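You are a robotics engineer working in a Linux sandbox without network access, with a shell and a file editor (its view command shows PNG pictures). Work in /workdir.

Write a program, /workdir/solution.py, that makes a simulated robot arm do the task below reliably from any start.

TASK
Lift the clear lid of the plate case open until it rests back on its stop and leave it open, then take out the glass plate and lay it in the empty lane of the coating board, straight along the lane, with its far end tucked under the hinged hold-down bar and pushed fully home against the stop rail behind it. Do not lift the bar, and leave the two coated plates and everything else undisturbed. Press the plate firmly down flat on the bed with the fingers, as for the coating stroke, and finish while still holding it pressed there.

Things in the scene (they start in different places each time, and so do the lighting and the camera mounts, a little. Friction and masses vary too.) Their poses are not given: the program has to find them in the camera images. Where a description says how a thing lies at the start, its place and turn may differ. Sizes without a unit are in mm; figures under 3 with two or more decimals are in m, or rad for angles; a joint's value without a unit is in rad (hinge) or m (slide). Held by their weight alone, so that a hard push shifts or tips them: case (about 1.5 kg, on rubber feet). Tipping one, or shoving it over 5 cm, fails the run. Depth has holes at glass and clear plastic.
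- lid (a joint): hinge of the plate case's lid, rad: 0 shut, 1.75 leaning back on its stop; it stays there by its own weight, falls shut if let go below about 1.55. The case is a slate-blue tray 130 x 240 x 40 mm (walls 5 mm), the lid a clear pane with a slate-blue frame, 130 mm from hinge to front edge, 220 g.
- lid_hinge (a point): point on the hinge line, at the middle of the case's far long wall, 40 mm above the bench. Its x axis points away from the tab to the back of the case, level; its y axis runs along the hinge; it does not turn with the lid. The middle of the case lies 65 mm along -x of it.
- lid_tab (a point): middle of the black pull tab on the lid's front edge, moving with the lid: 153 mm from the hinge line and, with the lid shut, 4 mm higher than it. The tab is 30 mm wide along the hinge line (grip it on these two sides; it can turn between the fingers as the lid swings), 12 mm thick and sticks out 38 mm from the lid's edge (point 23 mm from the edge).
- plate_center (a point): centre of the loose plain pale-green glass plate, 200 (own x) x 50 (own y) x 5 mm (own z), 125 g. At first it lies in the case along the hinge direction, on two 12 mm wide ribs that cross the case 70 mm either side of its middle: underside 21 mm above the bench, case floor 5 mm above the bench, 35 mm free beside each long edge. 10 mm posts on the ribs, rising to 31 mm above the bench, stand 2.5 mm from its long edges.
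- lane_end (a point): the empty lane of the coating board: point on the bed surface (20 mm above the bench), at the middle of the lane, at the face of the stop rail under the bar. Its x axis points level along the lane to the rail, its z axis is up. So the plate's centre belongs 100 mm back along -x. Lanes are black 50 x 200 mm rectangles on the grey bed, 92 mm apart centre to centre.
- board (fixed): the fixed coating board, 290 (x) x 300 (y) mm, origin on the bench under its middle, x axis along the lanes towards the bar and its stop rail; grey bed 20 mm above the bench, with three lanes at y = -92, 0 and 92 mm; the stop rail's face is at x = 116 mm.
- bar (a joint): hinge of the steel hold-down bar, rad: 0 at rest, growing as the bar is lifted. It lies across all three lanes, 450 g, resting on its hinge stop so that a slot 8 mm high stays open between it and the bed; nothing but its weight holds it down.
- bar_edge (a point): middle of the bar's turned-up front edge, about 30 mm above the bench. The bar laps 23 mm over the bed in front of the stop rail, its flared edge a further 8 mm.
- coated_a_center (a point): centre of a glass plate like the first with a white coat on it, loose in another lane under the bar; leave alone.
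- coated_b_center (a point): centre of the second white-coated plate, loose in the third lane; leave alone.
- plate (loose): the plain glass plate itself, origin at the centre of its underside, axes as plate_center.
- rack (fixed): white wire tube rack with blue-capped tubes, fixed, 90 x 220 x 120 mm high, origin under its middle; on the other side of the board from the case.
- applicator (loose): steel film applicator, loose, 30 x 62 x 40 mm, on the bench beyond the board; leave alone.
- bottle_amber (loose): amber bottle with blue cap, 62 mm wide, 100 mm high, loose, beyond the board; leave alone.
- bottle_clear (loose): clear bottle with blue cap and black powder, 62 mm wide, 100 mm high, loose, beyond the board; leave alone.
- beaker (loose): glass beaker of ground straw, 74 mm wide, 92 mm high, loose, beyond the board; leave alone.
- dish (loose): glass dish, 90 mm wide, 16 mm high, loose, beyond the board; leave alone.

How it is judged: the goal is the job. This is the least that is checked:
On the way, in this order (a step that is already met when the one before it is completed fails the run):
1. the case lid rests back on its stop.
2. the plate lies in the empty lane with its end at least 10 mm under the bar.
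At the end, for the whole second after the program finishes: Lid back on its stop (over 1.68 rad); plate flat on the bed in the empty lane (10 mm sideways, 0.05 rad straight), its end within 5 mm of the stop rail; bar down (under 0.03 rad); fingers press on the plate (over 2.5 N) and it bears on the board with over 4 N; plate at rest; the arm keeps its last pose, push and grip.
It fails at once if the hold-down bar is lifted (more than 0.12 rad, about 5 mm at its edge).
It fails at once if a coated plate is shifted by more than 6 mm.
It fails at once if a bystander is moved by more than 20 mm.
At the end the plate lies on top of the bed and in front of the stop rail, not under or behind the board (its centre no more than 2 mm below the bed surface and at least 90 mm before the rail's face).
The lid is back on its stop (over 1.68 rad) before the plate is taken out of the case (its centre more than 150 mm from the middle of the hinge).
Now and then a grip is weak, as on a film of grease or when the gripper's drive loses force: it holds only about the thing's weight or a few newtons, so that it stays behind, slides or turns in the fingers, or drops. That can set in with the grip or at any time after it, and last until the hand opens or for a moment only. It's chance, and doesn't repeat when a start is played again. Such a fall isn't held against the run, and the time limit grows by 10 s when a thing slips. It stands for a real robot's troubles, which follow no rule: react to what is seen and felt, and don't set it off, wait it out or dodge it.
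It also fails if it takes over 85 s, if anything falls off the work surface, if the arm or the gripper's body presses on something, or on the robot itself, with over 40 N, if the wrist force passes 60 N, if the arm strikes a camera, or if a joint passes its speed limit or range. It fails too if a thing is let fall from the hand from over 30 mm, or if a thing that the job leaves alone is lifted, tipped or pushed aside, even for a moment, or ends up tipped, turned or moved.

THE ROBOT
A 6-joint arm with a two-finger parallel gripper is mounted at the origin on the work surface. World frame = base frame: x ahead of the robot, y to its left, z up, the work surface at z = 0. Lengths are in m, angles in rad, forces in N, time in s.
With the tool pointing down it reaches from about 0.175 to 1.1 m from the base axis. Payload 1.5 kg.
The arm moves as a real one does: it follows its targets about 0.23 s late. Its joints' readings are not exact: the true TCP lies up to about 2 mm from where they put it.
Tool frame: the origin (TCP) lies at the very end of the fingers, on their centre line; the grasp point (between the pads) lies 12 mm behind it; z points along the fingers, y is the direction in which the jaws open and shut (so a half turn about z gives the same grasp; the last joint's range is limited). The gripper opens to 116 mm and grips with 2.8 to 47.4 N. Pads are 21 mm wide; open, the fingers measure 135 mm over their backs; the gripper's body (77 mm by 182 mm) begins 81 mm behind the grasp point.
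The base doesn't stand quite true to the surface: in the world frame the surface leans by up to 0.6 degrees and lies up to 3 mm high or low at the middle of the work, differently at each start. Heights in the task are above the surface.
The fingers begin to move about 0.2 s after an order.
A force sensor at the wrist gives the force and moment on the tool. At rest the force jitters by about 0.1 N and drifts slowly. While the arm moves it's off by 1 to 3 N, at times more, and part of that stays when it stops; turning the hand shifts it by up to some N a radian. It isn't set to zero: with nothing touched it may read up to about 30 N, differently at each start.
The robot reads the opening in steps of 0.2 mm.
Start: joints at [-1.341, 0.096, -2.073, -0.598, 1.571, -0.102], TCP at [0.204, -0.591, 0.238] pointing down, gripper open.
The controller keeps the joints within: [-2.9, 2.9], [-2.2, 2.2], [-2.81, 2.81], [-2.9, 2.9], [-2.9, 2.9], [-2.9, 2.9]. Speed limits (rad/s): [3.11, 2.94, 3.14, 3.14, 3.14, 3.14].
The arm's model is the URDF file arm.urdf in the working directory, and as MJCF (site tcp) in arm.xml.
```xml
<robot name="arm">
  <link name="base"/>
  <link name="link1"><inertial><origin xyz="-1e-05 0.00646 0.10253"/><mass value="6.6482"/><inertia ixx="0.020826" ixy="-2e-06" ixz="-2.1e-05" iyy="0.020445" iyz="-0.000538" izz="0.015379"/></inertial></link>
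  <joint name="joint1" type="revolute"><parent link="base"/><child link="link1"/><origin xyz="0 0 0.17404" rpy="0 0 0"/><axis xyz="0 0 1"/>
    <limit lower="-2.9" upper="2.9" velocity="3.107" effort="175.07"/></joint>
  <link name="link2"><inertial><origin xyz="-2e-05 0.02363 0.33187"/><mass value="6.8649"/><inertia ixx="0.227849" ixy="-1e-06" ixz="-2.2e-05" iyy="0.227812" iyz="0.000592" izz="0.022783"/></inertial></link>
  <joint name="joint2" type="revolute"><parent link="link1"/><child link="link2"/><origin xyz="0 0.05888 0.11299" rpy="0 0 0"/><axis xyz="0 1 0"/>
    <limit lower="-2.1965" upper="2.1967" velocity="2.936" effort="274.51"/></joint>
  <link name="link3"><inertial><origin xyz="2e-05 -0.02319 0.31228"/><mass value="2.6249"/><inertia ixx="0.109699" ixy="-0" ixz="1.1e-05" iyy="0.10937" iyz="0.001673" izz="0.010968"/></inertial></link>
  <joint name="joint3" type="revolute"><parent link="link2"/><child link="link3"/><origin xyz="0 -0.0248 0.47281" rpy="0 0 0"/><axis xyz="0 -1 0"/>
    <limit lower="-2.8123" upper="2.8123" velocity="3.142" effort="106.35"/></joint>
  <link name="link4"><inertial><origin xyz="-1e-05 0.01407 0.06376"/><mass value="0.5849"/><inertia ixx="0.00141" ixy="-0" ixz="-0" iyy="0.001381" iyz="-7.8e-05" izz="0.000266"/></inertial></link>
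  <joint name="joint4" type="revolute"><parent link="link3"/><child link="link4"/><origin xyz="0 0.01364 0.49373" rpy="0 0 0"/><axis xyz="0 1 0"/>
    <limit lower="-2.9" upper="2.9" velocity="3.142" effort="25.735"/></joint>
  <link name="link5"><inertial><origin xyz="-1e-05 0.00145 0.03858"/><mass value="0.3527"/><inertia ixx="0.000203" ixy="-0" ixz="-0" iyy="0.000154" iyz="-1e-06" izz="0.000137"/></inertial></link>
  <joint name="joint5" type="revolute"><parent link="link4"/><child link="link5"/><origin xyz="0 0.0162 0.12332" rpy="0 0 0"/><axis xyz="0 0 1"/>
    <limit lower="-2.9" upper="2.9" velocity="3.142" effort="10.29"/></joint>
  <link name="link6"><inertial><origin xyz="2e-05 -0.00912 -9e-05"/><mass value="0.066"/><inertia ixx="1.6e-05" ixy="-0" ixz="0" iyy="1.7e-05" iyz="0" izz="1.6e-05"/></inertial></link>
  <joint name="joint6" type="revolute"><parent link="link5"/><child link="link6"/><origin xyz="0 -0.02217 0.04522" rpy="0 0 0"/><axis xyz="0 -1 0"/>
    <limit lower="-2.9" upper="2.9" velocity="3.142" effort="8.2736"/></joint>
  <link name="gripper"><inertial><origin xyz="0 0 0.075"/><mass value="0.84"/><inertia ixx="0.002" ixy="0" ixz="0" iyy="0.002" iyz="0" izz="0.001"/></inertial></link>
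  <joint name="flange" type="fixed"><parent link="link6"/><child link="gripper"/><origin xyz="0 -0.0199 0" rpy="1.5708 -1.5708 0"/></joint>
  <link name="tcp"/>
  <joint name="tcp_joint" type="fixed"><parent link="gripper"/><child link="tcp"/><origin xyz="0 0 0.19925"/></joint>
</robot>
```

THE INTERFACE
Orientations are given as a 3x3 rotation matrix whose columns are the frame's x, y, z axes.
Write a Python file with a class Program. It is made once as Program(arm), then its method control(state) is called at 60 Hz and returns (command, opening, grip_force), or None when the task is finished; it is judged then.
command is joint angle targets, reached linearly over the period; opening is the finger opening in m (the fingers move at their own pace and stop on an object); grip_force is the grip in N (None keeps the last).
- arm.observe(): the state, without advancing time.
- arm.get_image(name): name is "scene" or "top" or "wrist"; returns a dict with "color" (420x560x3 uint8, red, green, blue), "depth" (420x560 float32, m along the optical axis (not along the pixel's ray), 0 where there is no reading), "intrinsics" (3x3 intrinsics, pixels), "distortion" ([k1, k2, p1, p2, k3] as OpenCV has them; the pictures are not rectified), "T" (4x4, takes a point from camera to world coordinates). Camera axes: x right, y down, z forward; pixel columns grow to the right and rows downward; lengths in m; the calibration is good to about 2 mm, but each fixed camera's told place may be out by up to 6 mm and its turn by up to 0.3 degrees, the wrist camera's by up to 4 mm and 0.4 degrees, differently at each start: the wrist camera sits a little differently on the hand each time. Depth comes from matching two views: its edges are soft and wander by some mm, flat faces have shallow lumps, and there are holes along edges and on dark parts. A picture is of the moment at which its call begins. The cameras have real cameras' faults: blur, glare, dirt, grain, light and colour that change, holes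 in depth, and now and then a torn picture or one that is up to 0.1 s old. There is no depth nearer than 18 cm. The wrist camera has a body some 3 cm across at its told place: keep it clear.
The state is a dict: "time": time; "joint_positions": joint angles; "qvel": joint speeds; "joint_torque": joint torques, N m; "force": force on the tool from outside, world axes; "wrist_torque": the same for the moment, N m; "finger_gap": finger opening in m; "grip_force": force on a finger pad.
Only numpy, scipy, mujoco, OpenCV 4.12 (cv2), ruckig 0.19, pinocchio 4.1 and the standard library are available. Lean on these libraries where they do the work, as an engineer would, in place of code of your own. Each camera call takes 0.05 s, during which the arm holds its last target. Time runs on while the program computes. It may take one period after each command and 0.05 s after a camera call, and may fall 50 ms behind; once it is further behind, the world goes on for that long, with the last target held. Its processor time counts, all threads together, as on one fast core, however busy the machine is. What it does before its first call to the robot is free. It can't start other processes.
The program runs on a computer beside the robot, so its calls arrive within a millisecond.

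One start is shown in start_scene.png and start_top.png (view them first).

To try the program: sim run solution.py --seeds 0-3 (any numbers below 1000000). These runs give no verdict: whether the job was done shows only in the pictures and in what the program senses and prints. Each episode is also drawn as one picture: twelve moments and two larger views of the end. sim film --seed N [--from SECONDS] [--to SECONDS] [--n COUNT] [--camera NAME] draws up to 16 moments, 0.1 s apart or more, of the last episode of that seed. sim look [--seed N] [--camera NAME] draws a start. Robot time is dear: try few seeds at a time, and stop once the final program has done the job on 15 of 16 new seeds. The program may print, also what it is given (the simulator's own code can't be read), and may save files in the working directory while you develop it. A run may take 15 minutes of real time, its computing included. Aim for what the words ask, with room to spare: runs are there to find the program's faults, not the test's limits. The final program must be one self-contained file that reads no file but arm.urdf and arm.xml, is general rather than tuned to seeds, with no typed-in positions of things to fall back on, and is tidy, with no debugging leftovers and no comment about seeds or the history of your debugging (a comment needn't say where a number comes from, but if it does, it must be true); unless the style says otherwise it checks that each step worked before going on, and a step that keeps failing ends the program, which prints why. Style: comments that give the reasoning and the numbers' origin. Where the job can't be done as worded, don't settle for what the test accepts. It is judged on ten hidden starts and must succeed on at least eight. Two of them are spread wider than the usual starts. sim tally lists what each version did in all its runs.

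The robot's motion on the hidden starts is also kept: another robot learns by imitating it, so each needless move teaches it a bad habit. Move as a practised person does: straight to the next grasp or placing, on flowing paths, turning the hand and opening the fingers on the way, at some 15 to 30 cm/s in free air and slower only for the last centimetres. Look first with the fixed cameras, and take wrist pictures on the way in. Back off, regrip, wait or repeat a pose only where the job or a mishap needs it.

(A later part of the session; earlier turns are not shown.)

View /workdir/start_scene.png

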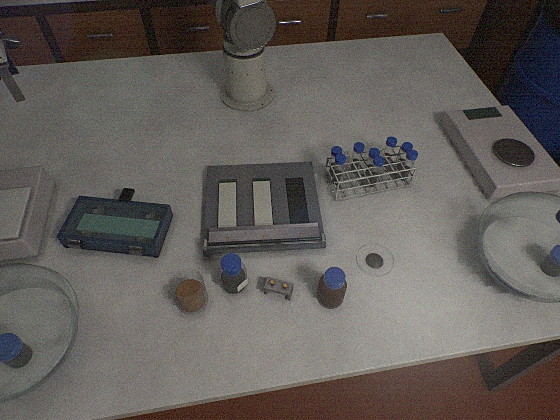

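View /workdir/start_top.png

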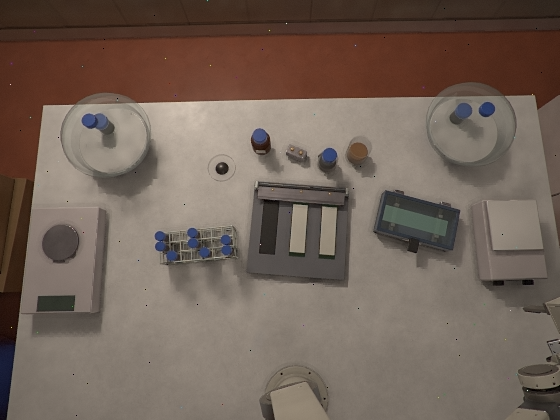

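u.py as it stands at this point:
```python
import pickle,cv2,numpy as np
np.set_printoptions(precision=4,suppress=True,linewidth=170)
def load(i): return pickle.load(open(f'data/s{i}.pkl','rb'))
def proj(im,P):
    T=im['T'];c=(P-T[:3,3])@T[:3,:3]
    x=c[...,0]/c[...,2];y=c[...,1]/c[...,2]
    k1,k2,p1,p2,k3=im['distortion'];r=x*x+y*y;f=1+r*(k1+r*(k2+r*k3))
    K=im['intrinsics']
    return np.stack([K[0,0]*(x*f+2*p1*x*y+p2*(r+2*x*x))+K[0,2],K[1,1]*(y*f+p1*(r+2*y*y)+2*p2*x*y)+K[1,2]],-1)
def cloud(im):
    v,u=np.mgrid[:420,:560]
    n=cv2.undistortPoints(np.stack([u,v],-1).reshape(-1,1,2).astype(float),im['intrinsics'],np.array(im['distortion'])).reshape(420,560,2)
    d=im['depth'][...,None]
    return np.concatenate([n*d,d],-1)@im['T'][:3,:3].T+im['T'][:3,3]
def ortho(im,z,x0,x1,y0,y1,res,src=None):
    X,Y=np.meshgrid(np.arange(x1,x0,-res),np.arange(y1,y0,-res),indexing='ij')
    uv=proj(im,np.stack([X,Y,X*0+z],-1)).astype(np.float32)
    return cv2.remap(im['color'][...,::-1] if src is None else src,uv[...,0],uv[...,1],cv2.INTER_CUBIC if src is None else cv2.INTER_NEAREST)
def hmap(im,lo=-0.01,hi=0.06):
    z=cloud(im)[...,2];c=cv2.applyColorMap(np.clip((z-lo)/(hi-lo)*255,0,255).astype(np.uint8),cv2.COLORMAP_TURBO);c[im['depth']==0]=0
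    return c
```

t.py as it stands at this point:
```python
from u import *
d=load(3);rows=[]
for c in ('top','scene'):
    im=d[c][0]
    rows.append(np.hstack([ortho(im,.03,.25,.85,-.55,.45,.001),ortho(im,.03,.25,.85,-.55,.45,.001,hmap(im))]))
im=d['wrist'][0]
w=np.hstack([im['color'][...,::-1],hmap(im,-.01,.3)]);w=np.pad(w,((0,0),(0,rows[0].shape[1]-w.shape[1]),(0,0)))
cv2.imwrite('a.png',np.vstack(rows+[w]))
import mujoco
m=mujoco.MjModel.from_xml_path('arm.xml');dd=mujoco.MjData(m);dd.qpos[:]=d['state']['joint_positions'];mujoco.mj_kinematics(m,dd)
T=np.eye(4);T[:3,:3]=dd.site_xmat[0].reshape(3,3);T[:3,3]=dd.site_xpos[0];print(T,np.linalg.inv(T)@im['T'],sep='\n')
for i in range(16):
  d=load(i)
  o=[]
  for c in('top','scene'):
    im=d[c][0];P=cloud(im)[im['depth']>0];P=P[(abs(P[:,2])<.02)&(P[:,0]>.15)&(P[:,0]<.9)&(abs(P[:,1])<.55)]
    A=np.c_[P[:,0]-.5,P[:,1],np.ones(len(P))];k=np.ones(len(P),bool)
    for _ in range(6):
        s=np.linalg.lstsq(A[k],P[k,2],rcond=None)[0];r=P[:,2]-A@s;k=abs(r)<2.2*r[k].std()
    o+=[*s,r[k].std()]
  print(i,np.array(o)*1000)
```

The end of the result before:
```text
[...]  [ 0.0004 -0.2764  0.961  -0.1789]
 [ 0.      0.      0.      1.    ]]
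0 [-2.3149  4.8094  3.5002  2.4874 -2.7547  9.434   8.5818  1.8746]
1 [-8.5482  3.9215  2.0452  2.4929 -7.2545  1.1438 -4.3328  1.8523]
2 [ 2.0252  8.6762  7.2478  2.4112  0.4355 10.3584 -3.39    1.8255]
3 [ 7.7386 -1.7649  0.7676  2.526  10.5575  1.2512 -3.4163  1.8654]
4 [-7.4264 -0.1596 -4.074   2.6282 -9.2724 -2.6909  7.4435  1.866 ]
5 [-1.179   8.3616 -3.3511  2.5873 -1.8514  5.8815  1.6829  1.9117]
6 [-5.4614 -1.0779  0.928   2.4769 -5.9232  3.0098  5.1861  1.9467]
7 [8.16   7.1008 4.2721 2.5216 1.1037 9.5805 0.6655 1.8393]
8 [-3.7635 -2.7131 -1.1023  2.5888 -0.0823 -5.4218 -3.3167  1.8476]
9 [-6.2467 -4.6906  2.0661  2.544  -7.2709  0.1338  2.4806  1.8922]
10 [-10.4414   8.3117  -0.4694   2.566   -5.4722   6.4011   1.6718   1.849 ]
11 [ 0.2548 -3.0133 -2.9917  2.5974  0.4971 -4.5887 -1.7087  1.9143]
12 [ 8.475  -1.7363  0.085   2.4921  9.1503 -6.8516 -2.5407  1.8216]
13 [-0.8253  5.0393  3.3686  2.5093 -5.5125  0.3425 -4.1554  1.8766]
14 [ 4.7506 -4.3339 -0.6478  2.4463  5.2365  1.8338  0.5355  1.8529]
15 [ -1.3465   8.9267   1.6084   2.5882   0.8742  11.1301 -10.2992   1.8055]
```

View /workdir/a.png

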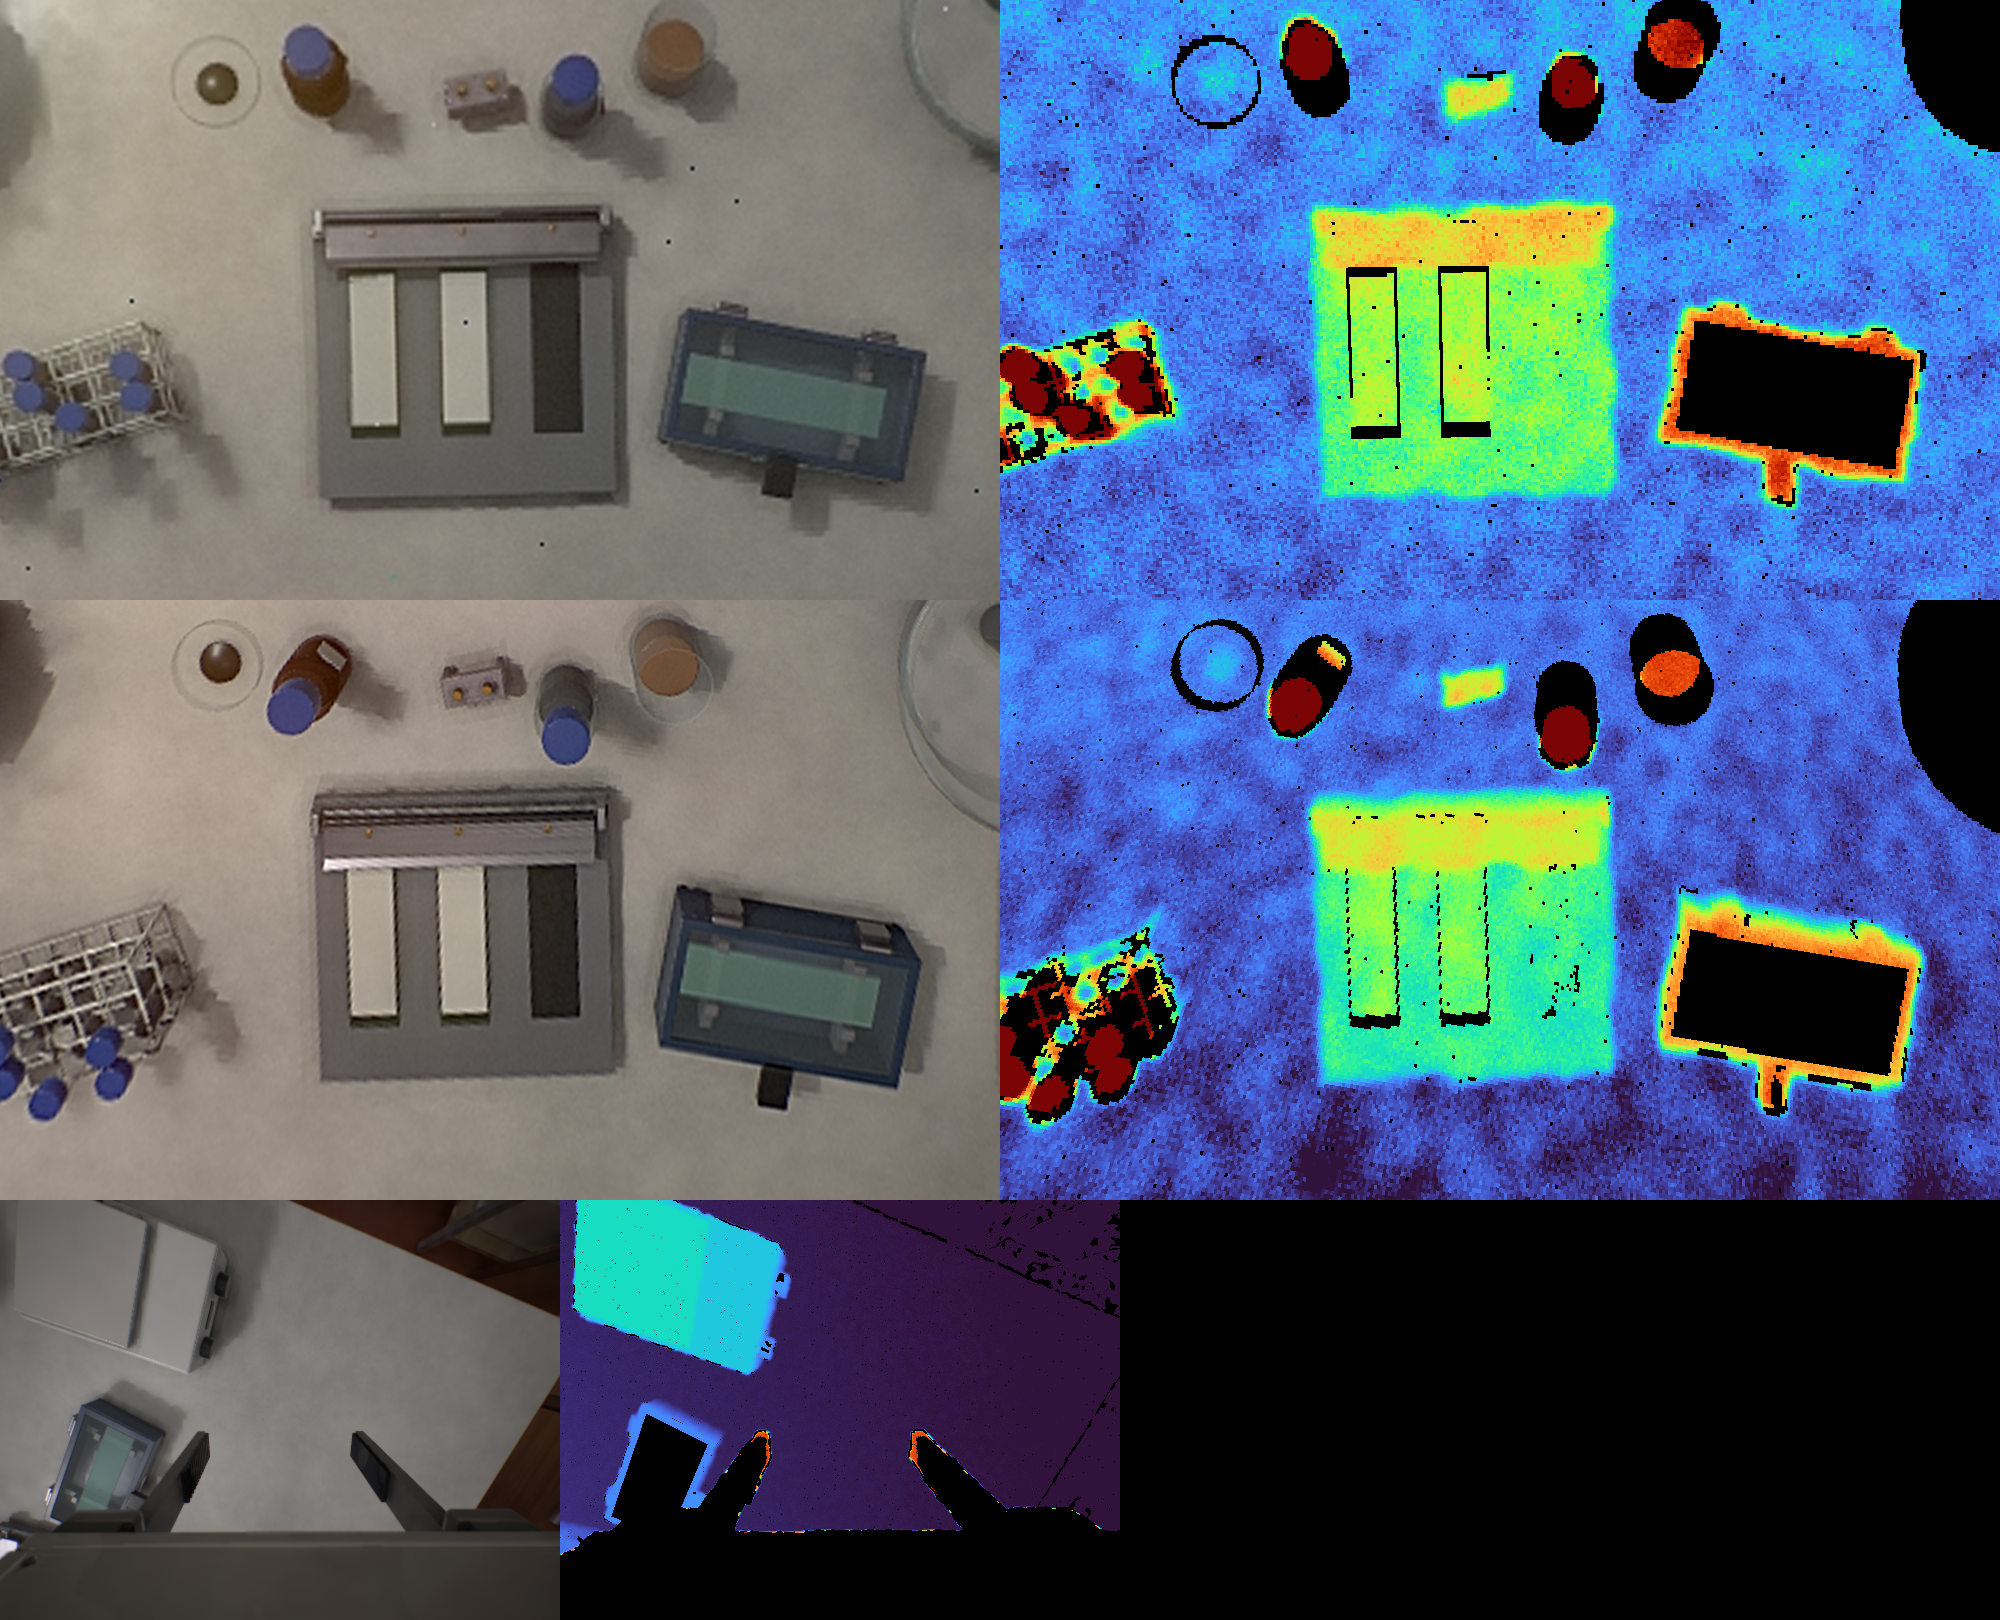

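```bash
cd /workdir; cat > exp1.py <<'E'
import numpy as np, pickle, mujoco
from scipy.spatial.transform import Rotation as Ro
class Program:
    def __init__(s, arm):
        s.arm=arm; s.m=mujoco.MjModel.from_xml_path('arm.xml'); s.d=mujoco.MjData(s.m)
        s.st=arm.observe(); s.q=s.st['joint_positions'].copy(); s.g=s.run(); s.log=[]; s.op=.116; s.ims=[]
    def fk(s,q):
        s.d.qpos[:]=q; mujoco.mj_kinematics(s.m,s.d); mujoco.mj_comPos(s.m,s.d); return s.d.site_xpos[0].copy(), s.d.site_xmat[0].reshape(3,3).copy()
    def ik(s,p,R):
        q=s.q.copy(); J=np.zeros((6,6))
        for _ in range(4):
            a,B=s.fk(q); mujoco.mj_jacSite(s.m,s.d,J[:3],J[3:],0)
            q+=np.linalg.solve(J,np.r_[p-a,Ro.from_matrix(R@B.T).as_rotvec()])
        return q
    def go(s,b,T,pics=()):
        a=s.x; b=np.array(b); t0=s.st['time']; pics=list(pics)
        while True:
            t=s.st['time']-t0
            if pics and t>pics[0]:
                pics.pop(0); s.arm.get_image('wrist'); s.st=s.arm.observe(); 
                if len(pics)%2: t=s.st['time']-t0
                else: t0+=.05
            u=min(1,(t+1/60)/T); s.x=a+(b-a)*u**3*(10-15*u+6*u*u)
            s.q=s.ik(s.x[:3],Ro.from_euler('xz',[np.pi,s.x[3]]).as_matrix()); yield
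            if u>=1: break
    def wait(s,T):
        for _ in range(int(T*60)): yield
    def snap(s): s.ims.append(({n:s.arm.get_image(n) for n in('scene','wrist','top')},s.st))
    def run(s):
        p,R=s.fk(s.q); s.x=np.r_[p,np.arctan2(R[1,0],R[0,0])]
        yield from s.go([.72,-.1,.33,0],3,pics=(1.0,1.8))
        yield from s.wait(.8); s.snap()
        s.op=.03
        yield from s.wait(1.2); s.snap()
        s.op=.06
        yield from s.go([.72,-.1,.33,1.57],1.2)
        yield from s.wait(.8); s.snap()
        pickle.dump((s.log,s.ims),open('data/e1.pkl','wb'))
    def control(s,st):
        s.st=st
        try: next(s.g)
        except StopIteration: return None
        s.log.append(np.r_[st['time'],s.x[:3],s.fk(st['joint_positions'])[0],st['force'],st['finger_gap'],s.op,s.q[0],st['joint_positions'][0],st['qvel'][0]])
        return s.q,s.op,10
E
sim run exp1.py --seeds 3; cat > t.py <<'E'
from u import *
log,ims=pickle.load(open('data/e1.pkl','rb'));log=np.array(log)
print(log[50:135:2,[0,12,13,14]]);print(log[170::5,:12])
cv2.imwrite('a.png',cv2.resize(np.vstack([np.hstack([i[0][n]['color'][...,::-1] for i in ims]) for n in('scene','wrist')]),None,fx=1.25,fy=1.25))
E
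python3 t.py
```

View /workdir/a.png

```text
seed 3: ran (8.68 s)
  peaks (forces smoothed over 0.04 s; joint_speed as a share of its limit): {'wrist_N': 0.8, 'joint_speed': 0.71}
seed 3 drawn, picture: /workdir/pics/film_19_3.png
1 run
[[ 0.8333 -1.1912 -1.2743  0.2865]
 [ 0.8667 -1.1752 -1.2644  0.31  ]
 [ 0.9    -1.1583 -1.2537  0.3334]
 [ 0.9333 -1.1406 -1.2422  0.3574]
 [ 0.9667 -1.122  -1.2299  0.3811]
 [ 1.     -1.1025 -1.2167  0.4066]
 [ 1.0833 -1.0503 -1.1804  0.4569]
 [ 1.1167 -1.0281 -1.1654  0.4446]
 [ 1.15   -1.0052 -1.15    0.4799]
 [ 1.1833 -0.9817 -1.1332  0.529 ]
 [ 1.2167 -0.9575 -1.1148  0.5735]
 [ 1.25   -0.933  -1.0951  0.6094]
 [ 1.2833 -0.9079 -1.0743  0.6377]
 [ 1.3167 -0.8825 -1.0527  0.66  ]
 [ 1.35   -0.8568 -1.0304  0.6778]
 [ 1.3833 -0.831  -1.0075  0.6943]
 [ 1.4167 -0.805  -0.9841  0.7085]
 [ 1.45   -0.779  -0.9602  0.7221]
 [ 1.4833 -0.7531 -0.936   0.7334]
 [ 1.5167 -0.7273 -0.9113  0.7436]
 [ 1.55   -0.7018 -0.8864  0.752 ]
 [ 1.5833 -0.6766 -0.8612  0.7574]
 [ 1.6167 -0.6517 -0.8359  0.7612]
 [ 1.65   -0.6274 -0.8105  0.7631]
 [ 1.6833 -0.6036 -0.785   0.7636]
 [ 1.7167 -0.5802 -0.7596  0.7616]
 [ 1.75   -0.5576 -0.7343  0.7565]
 [ 1.7833 -0.5357 -0.7092  0.7486]
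 [ 1.8167 -0.5144 -0.6844  0.7397]
 [ 1.9    -0.4939 -0.6246  0.672 ]
 [ 1.9333 -0.4742 -0.6033  0.6073]
 [ 1.9667 -0.4552 -0.5839  0.5609]
 [ 2.     -0.4371 -0.5657  0.5379]
 [ 2.0333 -0.4198 -0.5479  0.5308]
 [ 2.0667 -0.4032 -0.5303  0.5306]
 [ 2.1    -0.3876 -0.5126  0.5316]
 [ 2.1333 -0.3728 -0.4949  0.5308]
 [ 2.1667 -0.3588 -0.4772  0.5257]
 [ 2.2    -0.3456 -0.4598  0.5168]
 [ 2.2333 -0.3332 -0.4428  0.5049]
 [ 2.2667 -0.3216 -0.4262  0.4889]
 [ 2.3    -0.3108 -0.4102  0.4716]
 [ 2.3333 -0.3008 -0.3948  0.4527]]
[[ 2.9333  0.7198 -0.1002  0.33    0.7103 -0.1081  0.3286  3.0646  0.2575 -0.0366  0.1161  0.116 ]
 [ 3.0167  0.72   -0.1     0.33    0.7144 -0.1048  0.329   3.0231 -0.1555 -0.1376  0.1161  0.116 ]
 [ 3.1     0.72   -0.1     0.33    0.7168 -0.1028  0.3293  2.4638 -0.1898  0.0885  0.1161  0.116 ]
 [ 3.1833  0.72   -0.1     0.33    0.7181 -0.1016  0.3296  3.031   0.0673  0.1499  0.1161  0.116 ]
 [ 3.2667  0.72   -0.1     0.33    0.7189 -0.1011  0.3298  3.0076 -0.0992  0.2166  0.1161  0.116 ]
 [ 3.35    0.72   -0.1     0.33    0.7193 -0.1007  0.3299  2.7192 -0.0675  0.0841  0.1161  0.116 ]
 [ 3.4333  0.72   -0.1     0.33    0.7195 -0.1005  0.33    2.5821 -0.1138  0.1717  0.1161  0.116 ]
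 [ 3.5167  0.72   -0.1     0.33    0.7197 -0.1003  0.33    2.7293 -0.1424  0.1437  0.1161  0.116 ]
 [ 3.6     0.72   -0.1     0.33    0.7198 -0.1002  0.33    2.5389 -0.0013  0.1046  0.1161  0.116 ]
 [ 3.6833  0.72   -0.1     0.33    0.7199 -0.1001  0.33    2.9058 -0.207   0.1743  0.1161  0.116 ]
 [ 3.7667  0.72   -0.1     0.33    0.7199 -0.1001  0.33    2.8466 -0.0527  0.028   0.1161  0.116 ]
 [ 3.85    0.72   -0.1     0.33    0.72   -0.1     0.33    2.6132 -0.1513  0.0903  0.1161  0.116 ]
 [ 4.0833  0.72   -0.1     0.33    0.72   -0.1     0.33    2.5544  0.0521  0.0418  0.1161  0.03  ]
 [ 4.1667  0.72   -0.1     0.33    0.72   -0.1     0.33    2.587   0.0618  0.2287  0.1161  0.03  ]
 [ 4.25    0.72   -0.1     0.33    0.72   -0.1     0.33    2.548   0.328   0.0184  0.1144  0.03  ]
 [ 4.3333  0.72   -0.1     0.33    0.72   -0.1     0.33    2.3788  0.0865  0.0173  0.106   0.03  ]
 [ 4.4167  0.72   -0.1     0.33    0.72   -0.1     0.33    2.5783 -0.018   0.0563  0.0954  0.03  ]
 [ 4.5     0.72   -0.1     0.33    0.72   -0.1     0.33    2.5369  0.0072  0.062   0.0846  0.03  ]
 [ 4.5833  0.72   -0.1     0.33    0.72   -0.1     0.33    2.5136  0.0001  0.1786  0.0737  0.03  ]
 [ 4.6667  0.72   -0.1     0.33    0.72   -0.1     0.33    2.6408  0.0919  0.0679  0.0628  0.03  ]
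 [ 4.75    0.72   -0.1     0.33    0.72   -0.1     0.33    2.7135 -0.061   0.212   0.0518  0.03  ]
 [ 4.8333  0.72   -0.1     0.33    0.72   -0.1     0.33    2.6144  0.0572  0.0097  0.0409  0.03  ]
 [ 4.9167  0.72   -0.1     0.33    0.72   -0.1     0.33    2.4364  0.0218  0.039   0.0323  0.03  ]
 [ 5.      0.72   -0.1     0.33    0.72   -0.1     0.33    2.4713  0.0877 -0.1018  0.0303  0.03  ]
 [ 5.0833  0.72   -0.1     0.33    0.72   -0.1     0.33    2.5566 -0.1198  0.0686  0.03    0.03  ]
 [ 5.1667  0.72   -0.1     0.33    0.72   -0.1     0.33    2.585   0.0754 -0.0851  0.03    0.03  ]
 [ 5.4     0.72   -0.1     0.33    0.72   -0.1     0.33    2.5774  0.0347  0.1499  0.03    0.06  ]
 [ 5.4833  0.72   -0.1     0.33    0.72   -0.1     0.33    2.6887 -0.1089  0.2638  0.03    0.06  ]
 [ 5.5667  0.72   -0.1     0.33    0.72   -0.1     0.33    3.1434  0.0794  0.3635  0.03    0.06  ]
 [ 5.65    0.72   -0.1     0.33    0.72   -0.1     0.33    3.0658  0.1622  0.6214  0.0362  0.06  ]
 [ 5.7333  0.72   -0.1     0.33    0.72   -0.1     0.33    2.2143 -0.1533  1.0184  0.0463  0.06  ]
 [ 5.8167  0.72   -0.1     0.33    0.72   -0.1     0.33    2.912  -0.4281 -0.1545  0.0564  0.06  ]
 [ 5.9     0.72   -0.1     0.33    0.72   -0.1     0.33    1.2198  0.018   0.1137  0.0593  0.06  ]
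 [ 5.9833  0.72   -0.1     0.33    0.72   -0.1     0.33    1.7751 -0.2781  0.4218  0.0598  0.06  ]
 [ 6.0667  0.72   -0.1     0.33    0.72   -0.1     0.33    2.1277 -1.6639  0.3312  0.06    0.06  ]
 [ 6.15    0.72   -0.1     0.33    0.72   -0.1     0.33    1.7787 -1.6686 -0.0495  0.06    0.06  ]
 [ 6.2333  0.72   -0.1     0.33    0.72   -0.1     0.33    1.1578 -1.4951  0.3906  0.06    0.06  ]
 [ 6.3167  0.72   -0.1     0.33    0.72   -0.1     0.33    1.651  -1.2175 -0.2326  0.06    0.06  ]
 [ 6.4     0.72   -0.1     0.33    0.72   -0.1     0.33    2.5074 -1.1409 -0.4372  0.06    0.06  ]
 [ 6.4833  0.72   -0.1     0.33    0.72   -0.1     0.33    2.096  -1.8257  0.4247  0.06    0.06  ]
 [ 6.5667  0.72   -0.1     0.33    0.72   -0.1     0.33    2.1488 -1.4804  0.4541  0.06    0.06  ]
 [ 6.65    0.72   -0.1     0.33    0.72   -0.1     0.33    2.3426 -1.473   0.2003  0.06    0.06  ]
 [ 6.7333  0.72   -0.1     0.33    0.72   -0.1     0.33    2.3967 -1.6669  0.2371  0.06    0.06  ]
 [ 6.8167  0.72   -0.1     0.33    0.72   -0.1     0.33    2.1244 -2.0142  0.3265  0.06    0.06  ]
 [ 6.9     0.72   -0.1     0.33    0.72   -0.1     0.33    2.118  -1.9676 -0.0442  0.06    0.06  ]
 [ 6.9833  0.72   -0.1     0.33    0.72   -0.1     0.33    2.0762 -1.681   0.1124  0.06    0.06  ]
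 [ 7.0667  0.72   -0.1     0.33    0.72   -0.1     0.33    1.9374 -2.0525  0.325   0.06    0.06  ]
 [ 7.15    0.72   -0.1     0.33    0.72   -0.1     0.33    2.19   -1.9431  0.086   0.06    0.06  ]]
```

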